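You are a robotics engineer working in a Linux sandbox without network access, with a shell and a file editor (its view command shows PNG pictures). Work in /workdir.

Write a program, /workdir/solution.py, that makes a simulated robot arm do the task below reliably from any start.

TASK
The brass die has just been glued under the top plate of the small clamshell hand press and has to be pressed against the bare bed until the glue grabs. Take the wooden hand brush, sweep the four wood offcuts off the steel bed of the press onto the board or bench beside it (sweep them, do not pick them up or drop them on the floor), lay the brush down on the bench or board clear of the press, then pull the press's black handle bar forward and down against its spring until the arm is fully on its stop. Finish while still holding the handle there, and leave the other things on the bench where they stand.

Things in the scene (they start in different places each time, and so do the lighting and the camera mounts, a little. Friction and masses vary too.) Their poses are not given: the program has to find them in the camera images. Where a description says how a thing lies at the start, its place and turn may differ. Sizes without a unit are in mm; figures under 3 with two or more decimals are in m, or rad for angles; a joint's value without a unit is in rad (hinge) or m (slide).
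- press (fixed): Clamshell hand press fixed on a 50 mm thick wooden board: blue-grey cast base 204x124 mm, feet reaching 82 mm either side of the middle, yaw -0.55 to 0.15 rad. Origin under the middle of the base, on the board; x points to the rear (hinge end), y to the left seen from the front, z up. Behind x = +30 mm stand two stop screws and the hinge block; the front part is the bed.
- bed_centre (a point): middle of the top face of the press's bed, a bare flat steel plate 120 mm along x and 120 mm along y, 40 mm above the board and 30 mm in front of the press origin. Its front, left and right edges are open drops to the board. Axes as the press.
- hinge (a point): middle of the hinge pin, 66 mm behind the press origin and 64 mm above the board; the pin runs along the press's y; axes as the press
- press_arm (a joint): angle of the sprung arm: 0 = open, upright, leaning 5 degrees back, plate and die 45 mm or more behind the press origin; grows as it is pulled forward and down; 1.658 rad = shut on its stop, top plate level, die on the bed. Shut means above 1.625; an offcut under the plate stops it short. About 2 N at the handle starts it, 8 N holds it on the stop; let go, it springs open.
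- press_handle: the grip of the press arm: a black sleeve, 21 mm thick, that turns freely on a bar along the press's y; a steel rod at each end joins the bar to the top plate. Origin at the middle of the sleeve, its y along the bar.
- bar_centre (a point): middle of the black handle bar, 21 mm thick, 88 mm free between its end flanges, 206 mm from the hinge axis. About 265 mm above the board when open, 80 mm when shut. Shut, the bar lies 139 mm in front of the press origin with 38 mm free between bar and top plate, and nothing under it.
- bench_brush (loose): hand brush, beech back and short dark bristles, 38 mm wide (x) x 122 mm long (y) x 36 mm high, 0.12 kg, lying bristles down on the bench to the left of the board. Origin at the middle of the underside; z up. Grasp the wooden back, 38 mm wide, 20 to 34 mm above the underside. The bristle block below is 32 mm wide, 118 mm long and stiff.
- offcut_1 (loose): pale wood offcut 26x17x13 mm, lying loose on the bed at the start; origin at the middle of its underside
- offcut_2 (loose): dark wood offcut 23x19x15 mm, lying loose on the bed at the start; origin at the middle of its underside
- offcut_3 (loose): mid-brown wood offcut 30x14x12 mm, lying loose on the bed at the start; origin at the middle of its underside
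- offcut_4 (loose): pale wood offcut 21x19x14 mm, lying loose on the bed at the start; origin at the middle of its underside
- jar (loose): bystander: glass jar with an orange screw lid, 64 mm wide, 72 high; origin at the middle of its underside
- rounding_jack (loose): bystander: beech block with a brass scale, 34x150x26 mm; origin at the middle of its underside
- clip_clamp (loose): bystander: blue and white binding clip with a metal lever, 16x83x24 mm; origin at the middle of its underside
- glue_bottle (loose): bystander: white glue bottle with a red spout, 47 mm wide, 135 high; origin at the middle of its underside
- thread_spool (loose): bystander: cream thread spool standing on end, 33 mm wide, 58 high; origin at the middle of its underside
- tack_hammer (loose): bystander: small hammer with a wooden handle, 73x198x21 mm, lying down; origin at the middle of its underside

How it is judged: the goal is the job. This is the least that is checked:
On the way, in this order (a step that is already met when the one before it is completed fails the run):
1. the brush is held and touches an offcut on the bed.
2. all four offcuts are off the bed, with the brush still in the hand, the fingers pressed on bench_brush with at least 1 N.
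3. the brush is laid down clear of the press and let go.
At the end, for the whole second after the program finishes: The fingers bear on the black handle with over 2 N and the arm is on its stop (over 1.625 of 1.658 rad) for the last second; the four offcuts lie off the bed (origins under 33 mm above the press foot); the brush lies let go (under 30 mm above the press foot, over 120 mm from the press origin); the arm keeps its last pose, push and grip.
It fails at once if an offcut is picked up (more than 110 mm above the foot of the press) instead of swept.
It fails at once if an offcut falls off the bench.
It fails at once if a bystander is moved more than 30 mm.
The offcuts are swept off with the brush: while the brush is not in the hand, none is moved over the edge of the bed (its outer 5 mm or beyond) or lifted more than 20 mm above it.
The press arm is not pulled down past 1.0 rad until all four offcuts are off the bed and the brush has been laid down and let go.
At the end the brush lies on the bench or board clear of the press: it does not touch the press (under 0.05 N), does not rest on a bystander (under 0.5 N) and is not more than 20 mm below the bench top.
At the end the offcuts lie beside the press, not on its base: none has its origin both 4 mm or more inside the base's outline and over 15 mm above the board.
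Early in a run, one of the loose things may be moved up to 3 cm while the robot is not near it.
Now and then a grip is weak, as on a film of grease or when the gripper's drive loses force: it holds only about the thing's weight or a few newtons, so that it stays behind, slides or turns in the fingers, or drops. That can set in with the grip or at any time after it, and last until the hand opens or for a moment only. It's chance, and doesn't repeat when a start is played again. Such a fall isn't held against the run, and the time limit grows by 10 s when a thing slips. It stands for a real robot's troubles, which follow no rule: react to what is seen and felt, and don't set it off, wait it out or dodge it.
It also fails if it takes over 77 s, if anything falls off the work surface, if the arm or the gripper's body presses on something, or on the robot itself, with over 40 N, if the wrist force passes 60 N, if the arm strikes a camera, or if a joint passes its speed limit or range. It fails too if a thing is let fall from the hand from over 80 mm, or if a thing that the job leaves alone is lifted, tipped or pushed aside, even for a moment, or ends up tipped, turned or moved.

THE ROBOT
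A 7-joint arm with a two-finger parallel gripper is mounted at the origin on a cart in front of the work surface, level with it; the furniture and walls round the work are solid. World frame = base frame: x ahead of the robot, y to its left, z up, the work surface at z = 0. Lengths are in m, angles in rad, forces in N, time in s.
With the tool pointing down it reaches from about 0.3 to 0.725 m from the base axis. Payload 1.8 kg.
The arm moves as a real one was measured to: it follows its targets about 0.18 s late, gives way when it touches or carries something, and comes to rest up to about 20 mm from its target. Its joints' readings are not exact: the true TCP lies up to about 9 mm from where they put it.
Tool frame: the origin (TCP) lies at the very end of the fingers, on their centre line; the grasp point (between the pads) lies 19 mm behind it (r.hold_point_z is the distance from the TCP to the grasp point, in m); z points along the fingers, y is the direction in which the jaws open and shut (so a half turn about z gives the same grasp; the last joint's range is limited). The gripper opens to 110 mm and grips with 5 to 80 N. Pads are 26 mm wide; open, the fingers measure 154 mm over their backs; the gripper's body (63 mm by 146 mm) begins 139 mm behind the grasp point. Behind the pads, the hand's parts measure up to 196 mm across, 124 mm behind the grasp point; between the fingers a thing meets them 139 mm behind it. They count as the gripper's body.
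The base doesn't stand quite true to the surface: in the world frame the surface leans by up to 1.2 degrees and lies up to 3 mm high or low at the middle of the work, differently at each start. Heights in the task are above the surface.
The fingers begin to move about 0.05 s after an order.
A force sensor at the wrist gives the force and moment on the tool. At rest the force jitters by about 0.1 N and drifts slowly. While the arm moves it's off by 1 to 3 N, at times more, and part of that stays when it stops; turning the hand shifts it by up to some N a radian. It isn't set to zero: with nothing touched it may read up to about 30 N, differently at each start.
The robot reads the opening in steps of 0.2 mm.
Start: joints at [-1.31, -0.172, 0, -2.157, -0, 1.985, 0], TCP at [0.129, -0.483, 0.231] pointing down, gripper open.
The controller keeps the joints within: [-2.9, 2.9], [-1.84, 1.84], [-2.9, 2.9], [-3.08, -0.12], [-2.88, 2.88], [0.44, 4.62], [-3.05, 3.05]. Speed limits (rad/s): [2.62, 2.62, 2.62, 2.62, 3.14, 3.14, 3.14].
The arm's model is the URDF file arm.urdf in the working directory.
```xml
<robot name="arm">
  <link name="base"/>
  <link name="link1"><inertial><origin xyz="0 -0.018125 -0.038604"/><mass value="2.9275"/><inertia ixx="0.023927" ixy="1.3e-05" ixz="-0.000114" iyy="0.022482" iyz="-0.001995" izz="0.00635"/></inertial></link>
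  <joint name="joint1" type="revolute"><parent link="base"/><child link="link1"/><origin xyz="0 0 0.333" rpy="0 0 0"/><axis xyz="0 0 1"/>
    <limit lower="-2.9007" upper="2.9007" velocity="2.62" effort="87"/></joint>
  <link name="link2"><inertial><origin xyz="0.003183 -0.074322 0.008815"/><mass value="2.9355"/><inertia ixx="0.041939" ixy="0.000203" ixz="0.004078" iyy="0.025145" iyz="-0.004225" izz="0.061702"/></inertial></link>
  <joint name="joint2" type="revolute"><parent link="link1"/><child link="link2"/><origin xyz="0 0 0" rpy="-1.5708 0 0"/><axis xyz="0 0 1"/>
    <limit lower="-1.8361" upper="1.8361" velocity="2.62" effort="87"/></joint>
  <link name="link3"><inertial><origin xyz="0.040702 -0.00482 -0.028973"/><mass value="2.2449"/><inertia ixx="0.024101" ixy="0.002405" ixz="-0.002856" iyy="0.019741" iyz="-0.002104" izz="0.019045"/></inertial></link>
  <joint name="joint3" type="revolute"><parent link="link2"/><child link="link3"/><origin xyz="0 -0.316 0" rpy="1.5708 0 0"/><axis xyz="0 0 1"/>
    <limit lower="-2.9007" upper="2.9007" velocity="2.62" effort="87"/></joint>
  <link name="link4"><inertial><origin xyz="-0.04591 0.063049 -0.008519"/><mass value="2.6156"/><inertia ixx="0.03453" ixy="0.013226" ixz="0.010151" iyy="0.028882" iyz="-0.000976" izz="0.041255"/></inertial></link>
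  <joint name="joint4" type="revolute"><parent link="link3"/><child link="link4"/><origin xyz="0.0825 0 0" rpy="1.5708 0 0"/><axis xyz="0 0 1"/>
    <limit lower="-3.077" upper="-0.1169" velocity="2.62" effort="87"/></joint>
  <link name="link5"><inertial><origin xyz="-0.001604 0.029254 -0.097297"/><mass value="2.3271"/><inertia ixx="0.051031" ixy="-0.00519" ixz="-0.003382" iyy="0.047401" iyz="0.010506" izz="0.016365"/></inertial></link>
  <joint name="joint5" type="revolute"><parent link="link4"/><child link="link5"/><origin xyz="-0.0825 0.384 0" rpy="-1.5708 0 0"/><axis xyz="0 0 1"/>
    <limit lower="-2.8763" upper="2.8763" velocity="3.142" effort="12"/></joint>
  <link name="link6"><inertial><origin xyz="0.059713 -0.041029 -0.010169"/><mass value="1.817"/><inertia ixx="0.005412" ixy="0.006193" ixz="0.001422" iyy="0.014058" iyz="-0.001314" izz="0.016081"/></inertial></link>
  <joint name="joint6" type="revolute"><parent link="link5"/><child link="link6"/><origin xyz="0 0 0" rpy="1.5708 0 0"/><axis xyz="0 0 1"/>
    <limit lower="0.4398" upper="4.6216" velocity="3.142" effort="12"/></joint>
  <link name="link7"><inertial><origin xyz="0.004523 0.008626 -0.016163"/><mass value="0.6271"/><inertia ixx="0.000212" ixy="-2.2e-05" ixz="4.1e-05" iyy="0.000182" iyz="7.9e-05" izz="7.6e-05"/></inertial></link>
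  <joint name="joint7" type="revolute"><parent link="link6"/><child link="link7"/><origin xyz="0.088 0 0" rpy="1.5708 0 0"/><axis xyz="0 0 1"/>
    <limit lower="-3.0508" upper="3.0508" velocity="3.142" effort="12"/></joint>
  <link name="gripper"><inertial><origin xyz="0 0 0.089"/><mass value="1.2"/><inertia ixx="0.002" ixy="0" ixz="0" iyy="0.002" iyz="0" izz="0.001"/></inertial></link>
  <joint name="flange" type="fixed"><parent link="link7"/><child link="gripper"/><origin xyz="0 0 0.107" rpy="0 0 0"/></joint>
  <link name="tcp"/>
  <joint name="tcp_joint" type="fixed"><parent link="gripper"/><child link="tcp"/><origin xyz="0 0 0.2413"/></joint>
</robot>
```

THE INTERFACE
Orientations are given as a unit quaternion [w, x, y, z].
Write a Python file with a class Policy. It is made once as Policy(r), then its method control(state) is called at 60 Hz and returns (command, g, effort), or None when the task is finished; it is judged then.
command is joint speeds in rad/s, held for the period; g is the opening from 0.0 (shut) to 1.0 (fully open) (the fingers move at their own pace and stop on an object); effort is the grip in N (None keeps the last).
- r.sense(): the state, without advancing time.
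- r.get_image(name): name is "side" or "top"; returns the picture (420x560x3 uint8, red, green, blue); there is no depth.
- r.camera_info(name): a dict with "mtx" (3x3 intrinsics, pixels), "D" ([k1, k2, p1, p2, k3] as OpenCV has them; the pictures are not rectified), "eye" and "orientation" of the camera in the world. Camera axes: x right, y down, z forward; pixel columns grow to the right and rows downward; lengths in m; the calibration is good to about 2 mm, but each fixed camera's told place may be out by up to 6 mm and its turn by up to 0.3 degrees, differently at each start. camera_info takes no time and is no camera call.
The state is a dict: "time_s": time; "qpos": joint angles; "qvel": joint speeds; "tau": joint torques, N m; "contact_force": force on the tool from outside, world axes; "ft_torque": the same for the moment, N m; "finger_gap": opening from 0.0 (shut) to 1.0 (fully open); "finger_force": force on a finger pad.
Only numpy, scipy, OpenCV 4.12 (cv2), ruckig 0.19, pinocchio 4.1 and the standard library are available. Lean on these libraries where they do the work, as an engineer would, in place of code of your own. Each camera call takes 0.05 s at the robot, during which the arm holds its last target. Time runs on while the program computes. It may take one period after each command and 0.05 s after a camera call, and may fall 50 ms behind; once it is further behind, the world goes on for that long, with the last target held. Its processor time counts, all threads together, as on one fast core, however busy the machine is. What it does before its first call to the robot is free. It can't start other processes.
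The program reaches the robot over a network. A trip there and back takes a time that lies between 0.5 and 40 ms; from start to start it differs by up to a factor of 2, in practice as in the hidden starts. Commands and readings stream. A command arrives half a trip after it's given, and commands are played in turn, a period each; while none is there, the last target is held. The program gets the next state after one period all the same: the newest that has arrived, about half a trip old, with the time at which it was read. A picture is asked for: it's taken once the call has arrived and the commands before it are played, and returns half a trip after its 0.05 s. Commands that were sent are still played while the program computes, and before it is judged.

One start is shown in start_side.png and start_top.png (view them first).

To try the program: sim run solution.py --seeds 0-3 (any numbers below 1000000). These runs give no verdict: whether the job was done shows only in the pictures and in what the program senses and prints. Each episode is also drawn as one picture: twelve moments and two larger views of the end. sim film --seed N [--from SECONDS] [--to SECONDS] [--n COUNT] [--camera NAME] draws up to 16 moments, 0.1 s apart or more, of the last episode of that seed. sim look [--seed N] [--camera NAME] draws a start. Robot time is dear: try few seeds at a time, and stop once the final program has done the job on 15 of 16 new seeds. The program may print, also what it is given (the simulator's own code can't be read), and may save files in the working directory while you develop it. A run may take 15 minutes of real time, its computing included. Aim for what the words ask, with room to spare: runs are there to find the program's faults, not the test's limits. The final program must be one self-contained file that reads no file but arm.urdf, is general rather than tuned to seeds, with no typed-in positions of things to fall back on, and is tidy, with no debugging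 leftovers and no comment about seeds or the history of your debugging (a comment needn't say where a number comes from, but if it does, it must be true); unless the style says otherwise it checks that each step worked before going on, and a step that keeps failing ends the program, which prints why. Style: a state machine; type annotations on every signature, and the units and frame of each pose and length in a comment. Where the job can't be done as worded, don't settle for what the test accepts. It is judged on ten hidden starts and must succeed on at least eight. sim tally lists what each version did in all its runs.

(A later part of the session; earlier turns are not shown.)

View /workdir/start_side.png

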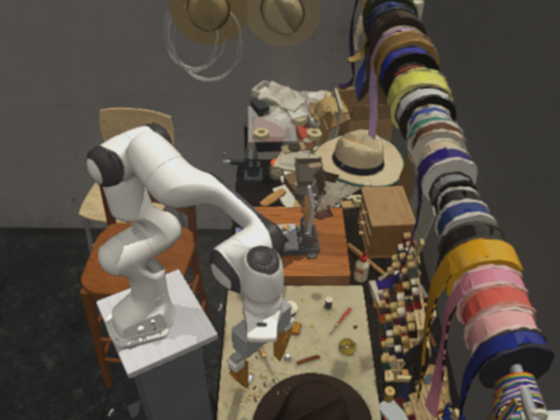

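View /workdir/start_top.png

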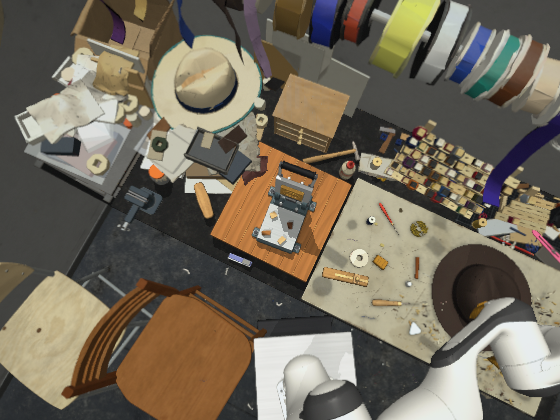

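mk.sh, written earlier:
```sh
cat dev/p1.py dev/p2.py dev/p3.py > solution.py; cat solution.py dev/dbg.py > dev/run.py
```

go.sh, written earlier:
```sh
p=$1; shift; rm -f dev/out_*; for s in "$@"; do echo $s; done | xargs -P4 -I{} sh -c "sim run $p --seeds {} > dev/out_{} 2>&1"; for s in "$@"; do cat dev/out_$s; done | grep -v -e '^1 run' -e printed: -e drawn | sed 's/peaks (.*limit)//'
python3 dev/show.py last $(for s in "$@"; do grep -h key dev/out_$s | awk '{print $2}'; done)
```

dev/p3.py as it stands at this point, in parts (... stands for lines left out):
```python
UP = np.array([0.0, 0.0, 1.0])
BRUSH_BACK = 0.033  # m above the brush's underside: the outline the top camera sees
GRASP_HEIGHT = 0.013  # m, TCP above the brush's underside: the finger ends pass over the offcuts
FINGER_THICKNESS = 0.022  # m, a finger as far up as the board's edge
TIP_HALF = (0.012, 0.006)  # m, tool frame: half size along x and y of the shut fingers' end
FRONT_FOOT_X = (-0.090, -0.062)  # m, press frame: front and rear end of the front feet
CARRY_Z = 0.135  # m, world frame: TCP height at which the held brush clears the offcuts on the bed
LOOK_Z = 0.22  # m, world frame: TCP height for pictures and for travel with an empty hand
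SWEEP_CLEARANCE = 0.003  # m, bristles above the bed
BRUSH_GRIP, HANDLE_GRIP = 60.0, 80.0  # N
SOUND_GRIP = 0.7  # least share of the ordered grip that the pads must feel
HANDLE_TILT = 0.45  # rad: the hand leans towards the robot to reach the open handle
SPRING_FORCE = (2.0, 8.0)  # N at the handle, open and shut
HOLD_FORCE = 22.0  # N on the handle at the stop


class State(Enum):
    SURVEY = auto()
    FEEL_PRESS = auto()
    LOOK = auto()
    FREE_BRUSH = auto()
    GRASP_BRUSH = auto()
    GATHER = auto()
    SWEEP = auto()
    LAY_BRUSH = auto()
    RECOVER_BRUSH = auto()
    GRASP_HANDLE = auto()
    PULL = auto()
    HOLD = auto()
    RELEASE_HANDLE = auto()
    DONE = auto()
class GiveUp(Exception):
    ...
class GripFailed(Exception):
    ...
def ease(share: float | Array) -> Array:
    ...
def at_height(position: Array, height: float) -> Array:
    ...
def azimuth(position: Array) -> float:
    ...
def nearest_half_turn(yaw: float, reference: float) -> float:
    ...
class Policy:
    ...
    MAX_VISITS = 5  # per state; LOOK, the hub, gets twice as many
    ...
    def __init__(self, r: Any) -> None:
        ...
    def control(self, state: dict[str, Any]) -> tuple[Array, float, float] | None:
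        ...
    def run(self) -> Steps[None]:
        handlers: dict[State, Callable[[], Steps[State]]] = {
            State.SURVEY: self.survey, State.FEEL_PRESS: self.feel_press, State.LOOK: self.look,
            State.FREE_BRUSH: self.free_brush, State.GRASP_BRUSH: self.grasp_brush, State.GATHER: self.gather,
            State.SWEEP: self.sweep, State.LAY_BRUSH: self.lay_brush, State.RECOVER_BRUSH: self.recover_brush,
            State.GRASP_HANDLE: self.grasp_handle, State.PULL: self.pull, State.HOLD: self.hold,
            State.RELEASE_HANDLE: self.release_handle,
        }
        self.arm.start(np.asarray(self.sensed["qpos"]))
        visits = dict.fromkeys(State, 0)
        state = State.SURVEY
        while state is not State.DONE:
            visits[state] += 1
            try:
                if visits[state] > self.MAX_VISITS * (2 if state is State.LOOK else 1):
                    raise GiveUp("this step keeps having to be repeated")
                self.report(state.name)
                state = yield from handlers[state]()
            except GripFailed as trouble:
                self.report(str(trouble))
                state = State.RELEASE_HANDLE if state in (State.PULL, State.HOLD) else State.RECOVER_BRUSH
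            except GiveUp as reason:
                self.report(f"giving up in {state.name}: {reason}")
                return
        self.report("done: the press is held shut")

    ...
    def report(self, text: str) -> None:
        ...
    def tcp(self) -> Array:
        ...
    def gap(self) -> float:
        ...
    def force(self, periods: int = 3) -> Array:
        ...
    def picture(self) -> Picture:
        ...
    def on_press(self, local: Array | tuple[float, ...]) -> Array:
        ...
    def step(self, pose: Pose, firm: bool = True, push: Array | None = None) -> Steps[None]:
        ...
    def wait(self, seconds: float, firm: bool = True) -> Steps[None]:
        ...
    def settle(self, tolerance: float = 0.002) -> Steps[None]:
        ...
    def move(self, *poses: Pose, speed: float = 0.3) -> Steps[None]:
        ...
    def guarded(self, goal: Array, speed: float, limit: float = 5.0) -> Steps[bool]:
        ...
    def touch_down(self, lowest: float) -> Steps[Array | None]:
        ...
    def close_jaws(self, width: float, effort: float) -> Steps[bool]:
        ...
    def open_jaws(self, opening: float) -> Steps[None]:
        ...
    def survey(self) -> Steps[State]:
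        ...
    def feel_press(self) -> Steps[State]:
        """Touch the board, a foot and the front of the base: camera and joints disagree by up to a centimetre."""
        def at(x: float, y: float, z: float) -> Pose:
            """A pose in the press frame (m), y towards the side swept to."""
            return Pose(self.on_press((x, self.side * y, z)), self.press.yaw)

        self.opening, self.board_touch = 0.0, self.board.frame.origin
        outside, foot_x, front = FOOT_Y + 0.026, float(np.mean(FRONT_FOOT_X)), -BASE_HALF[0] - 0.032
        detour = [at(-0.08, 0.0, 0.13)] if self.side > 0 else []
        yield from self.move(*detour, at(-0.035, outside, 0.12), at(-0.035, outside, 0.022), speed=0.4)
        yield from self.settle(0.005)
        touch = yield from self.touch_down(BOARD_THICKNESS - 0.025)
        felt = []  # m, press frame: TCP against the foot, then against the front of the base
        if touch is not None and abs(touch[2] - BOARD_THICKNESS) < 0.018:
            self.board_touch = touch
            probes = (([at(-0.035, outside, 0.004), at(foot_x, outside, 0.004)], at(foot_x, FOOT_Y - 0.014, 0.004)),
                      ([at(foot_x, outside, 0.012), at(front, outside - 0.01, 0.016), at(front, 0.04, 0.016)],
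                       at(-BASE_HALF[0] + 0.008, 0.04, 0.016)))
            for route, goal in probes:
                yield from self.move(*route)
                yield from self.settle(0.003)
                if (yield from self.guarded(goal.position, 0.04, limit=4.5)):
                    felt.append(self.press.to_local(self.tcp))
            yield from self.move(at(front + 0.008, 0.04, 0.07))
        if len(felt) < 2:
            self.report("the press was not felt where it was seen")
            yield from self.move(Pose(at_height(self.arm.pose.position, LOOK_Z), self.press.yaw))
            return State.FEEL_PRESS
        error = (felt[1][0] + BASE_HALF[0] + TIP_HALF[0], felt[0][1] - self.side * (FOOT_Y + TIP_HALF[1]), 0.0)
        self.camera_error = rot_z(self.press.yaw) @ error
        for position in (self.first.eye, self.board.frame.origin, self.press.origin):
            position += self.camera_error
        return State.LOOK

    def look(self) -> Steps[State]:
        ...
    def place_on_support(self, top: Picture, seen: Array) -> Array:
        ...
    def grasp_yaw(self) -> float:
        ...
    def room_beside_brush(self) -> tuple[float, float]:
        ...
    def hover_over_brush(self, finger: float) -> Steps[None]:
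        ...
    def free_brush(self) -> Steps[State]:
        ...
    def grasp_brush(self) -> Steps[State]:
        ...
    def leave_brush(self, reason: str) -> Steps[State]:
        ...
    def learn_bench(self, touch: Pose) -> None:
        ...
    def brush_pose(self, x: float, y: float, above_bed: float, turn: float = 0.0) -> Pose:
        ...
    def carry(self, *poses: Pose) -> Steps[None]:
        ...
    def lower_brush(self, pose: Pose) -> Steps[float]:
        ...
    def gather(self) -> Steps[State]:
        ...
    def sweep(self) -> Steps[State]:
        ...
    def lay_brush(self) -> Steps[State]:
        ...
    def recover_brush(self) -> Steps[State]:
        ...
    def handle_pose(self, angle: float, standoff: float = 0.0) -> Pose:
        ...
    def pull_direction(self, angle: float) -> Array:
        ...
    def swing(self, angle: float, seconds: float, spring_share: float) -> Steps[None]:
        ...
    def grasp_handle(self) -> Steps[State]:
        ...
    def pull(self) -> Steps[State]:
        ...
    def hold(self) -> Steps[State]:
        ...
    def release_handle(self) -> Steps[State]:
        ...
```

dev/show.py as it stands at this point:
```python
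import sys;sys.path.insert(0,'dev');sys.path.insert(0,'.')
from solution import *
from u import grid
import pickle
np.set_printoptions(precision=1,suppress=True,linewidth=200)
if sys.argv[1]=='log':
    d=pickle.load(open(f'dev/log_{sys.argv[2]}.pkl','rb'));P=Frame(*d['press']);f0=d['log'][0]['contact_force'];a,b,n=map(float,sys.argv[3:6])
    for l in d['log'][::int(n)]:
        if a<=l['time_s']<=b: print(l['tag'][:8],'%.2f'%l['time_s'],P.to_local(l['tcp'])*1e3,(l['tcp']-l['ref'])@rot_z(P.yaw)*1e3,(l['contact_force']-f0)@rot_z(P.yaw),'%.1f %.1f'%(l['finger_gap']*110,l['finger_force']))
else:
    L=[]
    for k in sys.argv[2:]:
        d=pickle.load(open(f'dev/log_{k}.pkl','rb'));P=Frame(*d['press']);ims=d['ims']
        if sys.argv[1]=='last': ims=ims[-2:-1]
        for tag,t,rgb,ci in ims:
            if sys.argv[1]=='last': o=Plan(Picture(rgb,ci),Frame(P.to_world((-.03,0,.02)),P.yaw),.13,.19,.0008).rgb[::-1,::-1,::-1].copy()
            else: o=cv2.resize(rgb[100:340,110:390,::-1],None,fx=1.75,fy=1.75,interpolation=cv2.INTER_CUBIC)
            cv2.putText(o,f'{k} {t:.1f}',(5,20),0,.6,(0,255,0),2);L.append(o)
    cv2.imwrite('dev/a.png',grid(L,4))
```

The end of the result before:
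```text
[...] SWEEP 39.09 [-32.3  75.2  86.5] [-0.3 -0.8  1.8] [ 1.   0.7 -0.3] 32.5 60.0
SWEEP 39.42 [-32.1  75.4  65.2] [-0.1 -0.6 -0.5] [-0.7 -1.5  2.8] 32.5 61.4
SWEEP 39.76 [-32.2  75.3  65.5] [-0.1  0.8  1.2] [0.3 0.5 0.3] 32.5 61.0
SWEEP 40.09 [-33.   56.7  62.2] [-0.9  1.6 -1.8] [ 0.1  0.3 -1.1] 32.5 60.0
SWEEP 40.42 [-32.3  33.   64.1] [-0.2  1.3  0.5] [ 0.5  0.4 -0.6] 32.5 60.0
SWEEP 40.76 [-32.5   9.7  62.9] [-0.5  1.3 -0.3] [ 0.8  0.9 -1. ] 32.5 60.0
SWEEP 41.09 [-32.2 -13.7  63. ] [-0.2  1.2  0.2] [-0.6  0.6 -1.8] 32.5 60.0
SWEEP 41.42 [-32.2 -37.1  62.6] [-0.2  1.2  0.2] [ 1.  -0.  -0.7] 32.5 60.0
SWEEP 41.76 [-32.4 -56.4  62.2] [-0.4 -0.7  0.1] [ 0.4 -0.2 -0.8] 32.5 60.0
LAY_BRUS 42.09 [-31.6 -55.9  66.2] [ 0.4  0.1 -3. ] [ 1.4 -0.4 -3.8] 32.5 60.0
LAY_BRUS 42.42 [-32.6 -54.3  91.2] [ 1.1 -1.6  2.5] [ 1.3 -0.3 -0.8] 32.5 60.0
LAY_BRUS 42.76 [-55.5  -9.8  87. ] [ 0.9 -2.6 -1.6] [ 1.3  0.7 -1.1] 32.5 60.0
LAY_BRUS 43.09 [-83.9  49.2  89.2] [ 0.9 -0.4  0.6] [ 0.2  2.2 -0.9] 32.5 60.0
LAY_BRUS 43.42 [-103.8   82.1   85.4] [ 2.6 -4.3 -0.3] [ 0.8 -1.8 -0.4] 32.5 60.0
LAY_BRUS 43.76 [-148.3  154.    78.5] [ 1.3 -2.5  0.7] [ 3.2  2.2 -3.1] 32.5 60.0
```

```bash
cd /workdir; sed -i 's/^TIP_HALF = .*/TIP_HALF = (0.0075, 0.0055)  # m, tool frame: reach of the shut finger ends along x and y in a light touch/' dev/p3.py; sh dev/mk.sh; touch dev/SIDE
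cat > dev/inj.py <<'E'

_Q=Policy
class Policy(_Q):
    fired=None
    def room_beside_brush(s):
        r=super().room_beside_brush()
        if s.key=='24706' and s.fired is None and s.tag in('LOOK','FREE_BRUSH'):
            return tuple(x-.012 if x<.06 else x for x in r)
        return r
    def leave_brush(s,why):
        if s.key=='24706': s.fired=-9
        return (yield from super().leave_brush(why))
    def sweep(s):
        if s.key=='30049': s.side=1.
        return (yield from super().sweep())
    def control(s,st):
        c=super().control(st)
        if c is None: return c
        t=st['time_s'];p=s.press.to_local(s.tcp) if hasattr(s,'press') else np.ones(3)
        if s.fired is None:
            if s.key=='28171' and s.tag=='SWEEP' and p[1]<20e-3 and p[2]<.07 and p[0]>-.04: s.fired=t
            if s.key=='26196' and s.tag=='GATHER' and p[1]<.13: s.fired=t
            if s.key=='30049' and s.tag=='PULL' and s.press_angle>1.4: s.fired=t
        if s.fired is not None and t<s.fired+.25 and s.key!='30049': return c[0],.5,c[2]
        if s.key=='30049' and s.fired is not None and s.fired>0:
            if s.opening>0: s.fired=-9
            else: return c[0],c[1],5.
        return c
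E
cat dev/run.py dev/inj.py > dev/run_inj.py; sh dev/go.sh dev/run_inj.py 0 2 4 11; python3 dev/show.py all 28171 26196 30049 24706
```

View /workdir/dev/a.png

```text
seed 0: ran (58.73 s, 0.29 s of it while the program computed)
  : {'wrist_N': 21.87, 'joint_speed': 0.68}
    key 28171
      8.8 s  LOOK
     19.8 s  SWEEP
     23.9 s  grip failed: gap 45.5 mm, pads 0.0 N
     29.5 s  LOOK
     35.5 s  SWEEP
     46.5 s  LOOK
     52.1 s  PULL
     57.2 s  done: the press is held shut
    err [1.8 0.5 0. ] cam [-4.3 -1.2  0. ] press [-0.035  0.008 -0.   ] -0.69
    side -1.0 touch [0.441  0.0029 0.0544] slope [0.005  0.0127 0.    ] hang 0.0132 depth [ 0.0015  0.0008 -0.0041] F [ 4.1  3.  21.3] gap 0.0169 79.99970488774125
seed 2: ran (52.24 s, 0.3 s of it while the program computed)
  : {'wrist_N': 22.03, 'joint_speed': 0.61}
    key 26196
      8.8 s  LOOK
     17.9 s  grip failed: gap 45.5 mm, pads 0.0 N
     18.8 s  LOOK
     28.9 s  SWEEP
     40.0 s  LOOK
     45.6 s  PULL
     50.7 s  done: the press is held shut
    err [ 3.  -2.6  0. ] cam [-4.6 -3.2  0. ] press [ 0.056  0.019 -0.   ] -0.65
    side -1.0 touch [ 0.5307 -0.0358  0.0507] slope [0.0008 0.0153 0.    ] hang 0.0137 depth [ 0.0009  0.0011 -0.0058] F [ 4.6  2.4 21. ] gap 0.0169 80.03535363008268
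seed 4: ran (47.39 s, 0.22 s of it while the program computed)
  : {'wrist_N': 12.97, 'joint_speed': 0.57}
    key 30049
      9.4 s  the press was not felt where it was seen
     18.3 s  the press was not felt where it was seen
     27.2 s  the press was not felt where it was seen
     36.1 s  the press was not felt where it was seen
     45.0 s  the press was not felt where it was seen
     45.9 s  giving up in FEEL_PRESS: this step keeps having to be repeated
    err [0. 0. 0.] cam [4.3 3.3 0. ] press [ 0.016  0.073 -0.   ] -0.65
    side -1.0 touch [0.5113 0.0327 0.0561] slope [0. 0. 0.] hang 0.0130 depth [-0.0146 -0.0396  0.0997] F [-14.9  -1.8  -3.9] gap 0.0005 0.0
seed 11: ran (43.57 s, 0.16 s of it while the program computed)
  : {'wrist_N': 22.03, 'joint_speed': 0.66}
    key 24706
      9.5 s  LOOK
     20.8 s  SWEEP
     31.3 s  LOOK
     37.0 s  PULL
     42.1 s  done: the press is held shut
    err [11.1 10.9  0. ] cam [6.2 7.1 0. ] press [-0.038  0.067 -0.   ] -0.68
    side -1.0 touch [0.4556 0.0549 0.049 ] slope [-0.0003 -0.0007 -0.    ] hang 0.0132 depth [ 0.0002  0.0005 -0.0078] F [ 4.5  2.8 21.1] gap 0.0169 79.93902682428597
```

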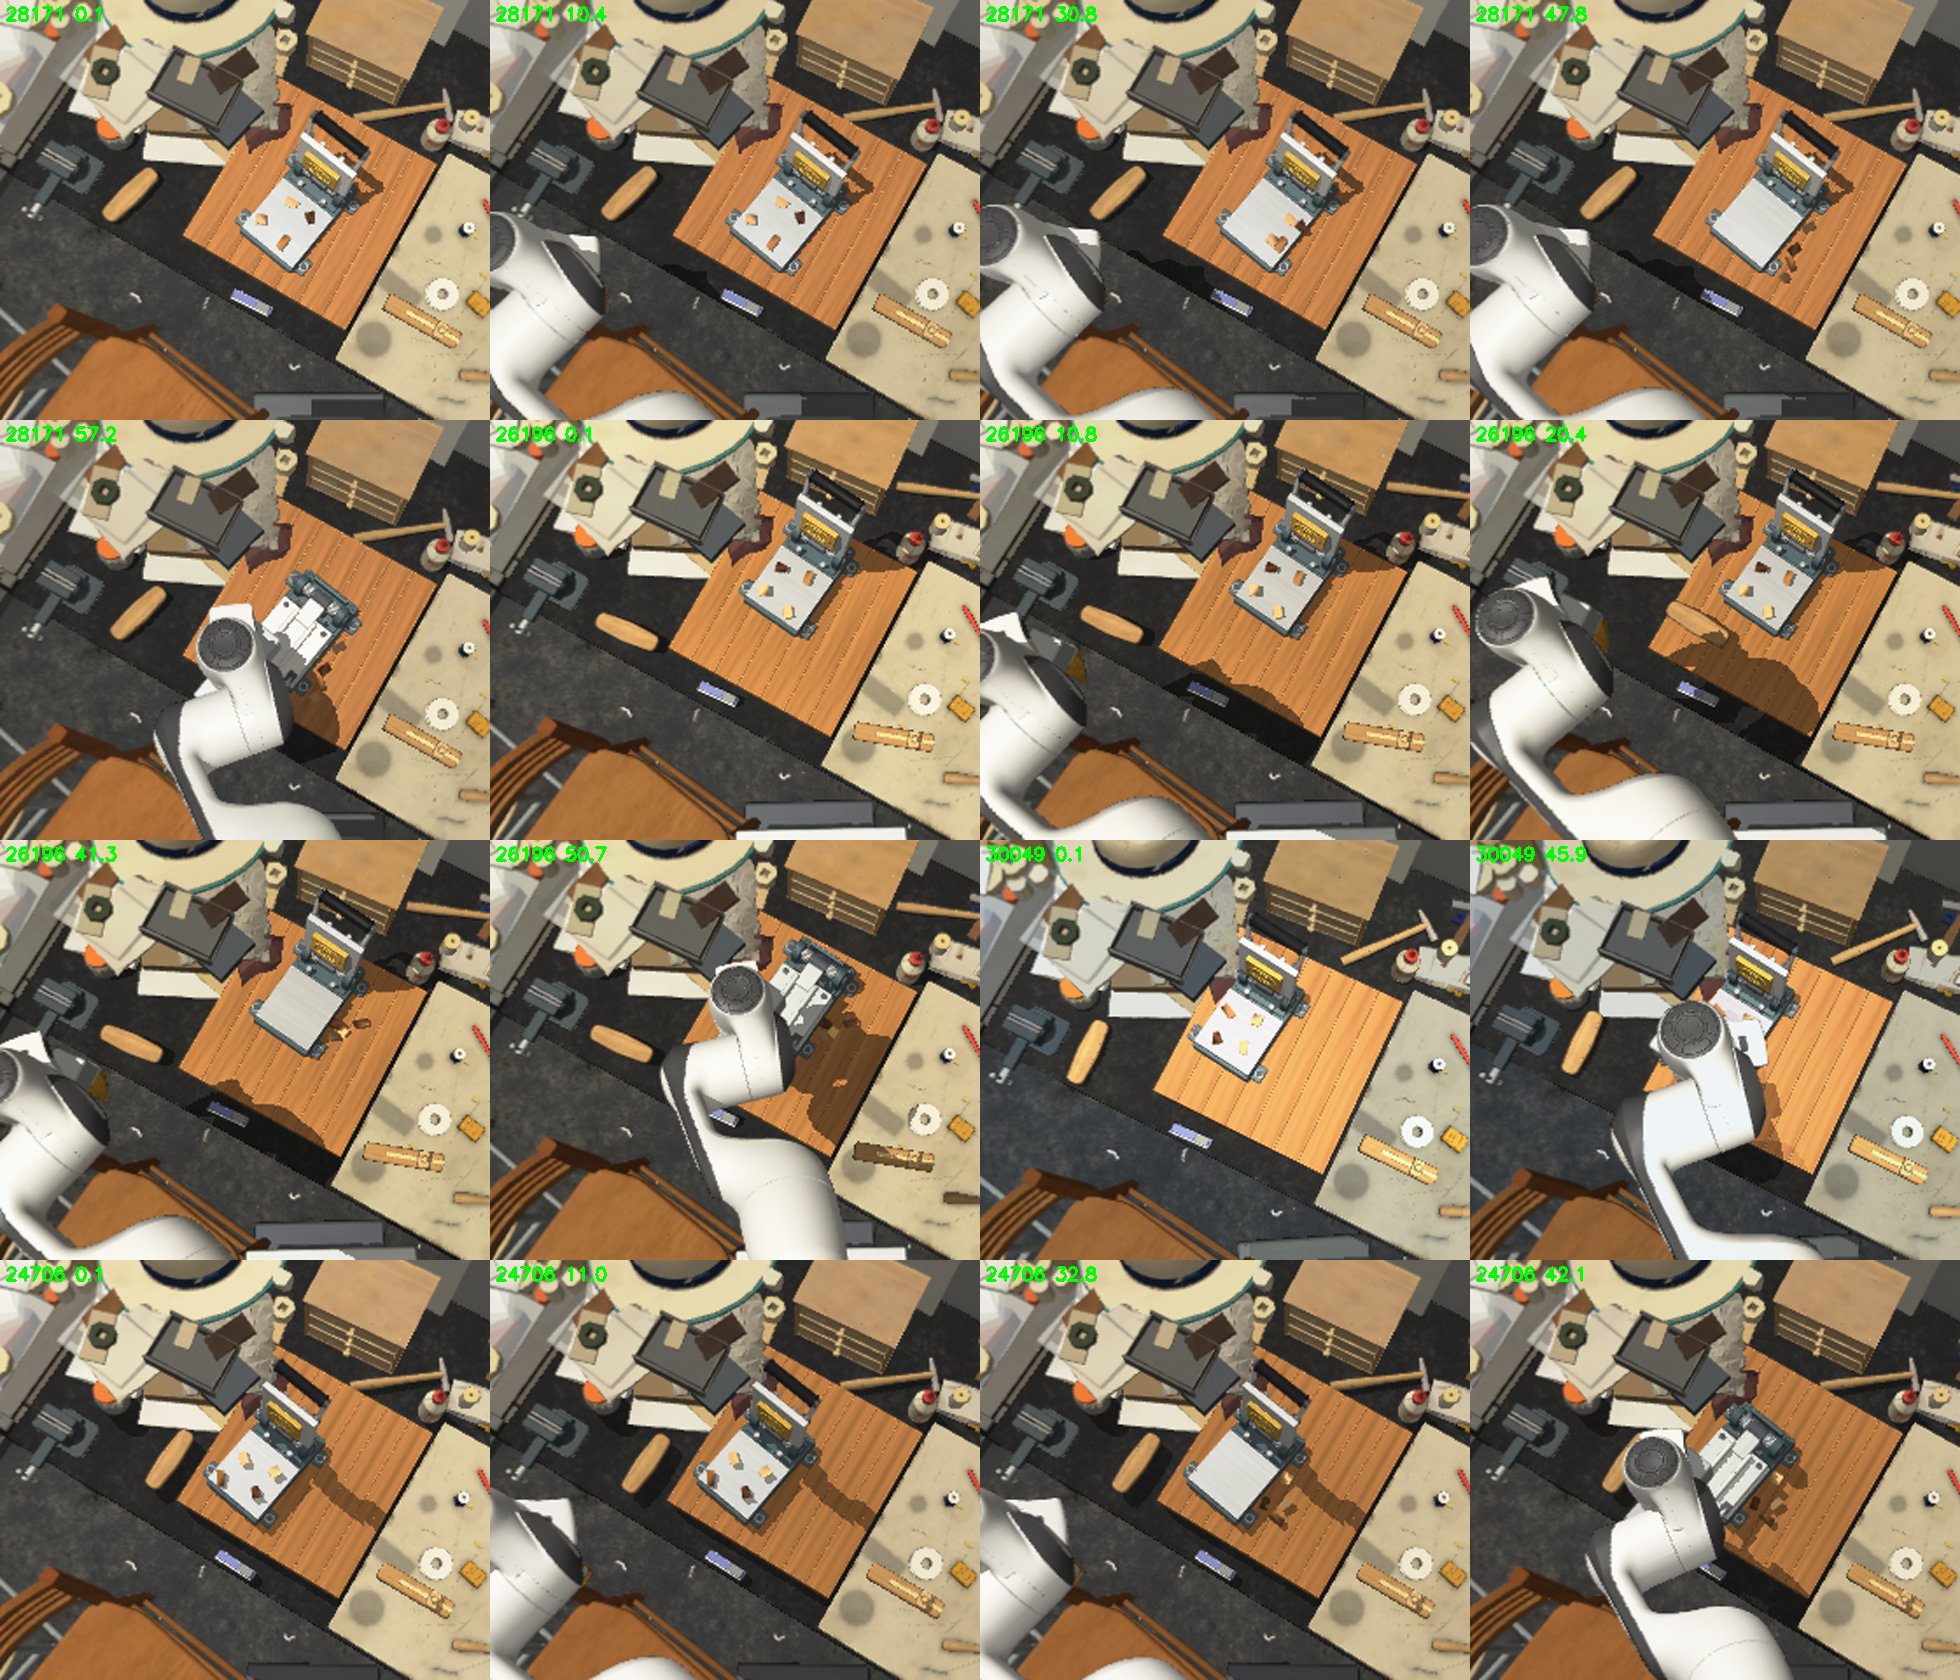

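```bash
cd /workdir; python3 - <<'E'
import sys;sys.path.insert(0,'.')
from solution import *
import pickle
L=[]
for k in('28171','26196','24706'):
    d=pickle.load(open(f'dev/log_{k}.pkl','rb'));P=Frame(*d['press']);im,ci,t=d['extra'];print(P.to_local(t));pic=Picture(im,ci)
    L.append(np.vstack([Plan(pic,Frame(P.to_world((-.03,0,z)),P.yaw-np.pi/2),.11,.11,.0004).rgb[::-1,:,::-1] for z in(.04,.07)]))
a=(255*(np.hstack(L)/255)**.7).astype('u1')
for i in range(3):
    for x in(-.06,0,.06): c=i*551+275+int(x/.0004);a[::6,c]=(0,255,0)
cv2.imwrite('dev/b.png',a)
s=open('dev/p3.py').read()
s=s.replace("FOOT_Y - 0.014, 0.004","FOOT_Y - 0.025, 0.004").replace("-BASE_HALF[0] + 0.008, 0.04","-BASE_HALF[0] + 0.025, 0.04")
a=s.index("        if len(felt) < 2:");b=s.index("        self.camera_error = rot_z")
s=s[:a]+'''        error = np.full(3, np.inf)  # m, press frame
        if len(felt) == 2:
            error = np.array([felt[1][0] + BASE_HALF[0] + TIP_HALF[0], felt[0][1] - self.side * (FOOT_Y + TIP_HALF[1]), 0])
        if np.abs(error).max() > 0.02:
            self.report("the press was not felt where it was seen")
            yield from self.move(Pose(at_height(self.arm.pose.position, LOOK_Z), self.press.yaw))
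            return State.FEEL_PRESS
'''+s[b:]
open('dev/p3.py','w').write(s)
E
rm dev/SIDE; sed -i 's/x-.012/x-.022/' dev/inj.py; sh dev/mk.sh; cat dev/run.py dev/inj.py > dev/run_inj.py; sh dev/go.sh dev/run_inj.py 4 11; python3 dev/show.py all 30049 24706
```

View /workdir/dev/b.png

View /workdir/dev/a.png

```text
[-0.0327346  -0.05748366  0.06183782]
[-0.03237892 -0.05753471  0.05828849]
[-0.03248454 -0.05757492  0.05561154]
seed 4: ran (56.18 s, 0.29 s of it while the program computed)
  : {'wrist_N': 22.75, 'joint_speed': 0.68}
    key 30049
      9.1 s  LOOK
     13.9 s  the fingers did not get down beside the brush
     14.7 s  LOOK
     25.4 s  SWEEP
     35.4 s  LOOK
     41.0 s  PULL
     43.8 s  grip failed: gap 19.4 mm, pads 5.4 N
     49.5 s  PULL
     54.7 s  done: the press is held shut
    err [10.   5.5  0. ] cam [4.3 3.3 0. ] press [ 0.016  0.073 -0.   ] -0.65
    side 1.0 touch [0.5114 0.0306 0.0561] slope [-0.0007 -0.003  -0.    ] hang 0.0132 depth [-0.0008 -0.002  -0.0028] F [ 2.8  1.  21.7] gap 0.0169 80.23196337511763
seed 11: ran (56.6 s, 0.23 s of it while the program computed)
  : {'wrist_N': 22.15, 'joint_speed': 0.66}
    key 24706
      9.5 s  LOOK
     18.2 s  grip failed: gap 36.0 mm, pads 12.7 N
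     22.7 s  LOOK
     34.0 s  SWEEP
     44.2 s  LOOK
     50.0 s  PULL
     55.1 s  done: the press is held shut
    err [11.1 10.9  0. ] cam [6.2 7.1 0. ] press [-0.038  0.067 -0.   ] -0.68
    side -1.0 touch [0.4556 0.0549 0.049 ] slope [-0.0002 -0.0004 -0.    ] hang 0.0133 depth [ 0.0001  0.0005 -0.0078] F [ 4.5  2.9 21.1] gap 0.0135 80.00686732048052
```

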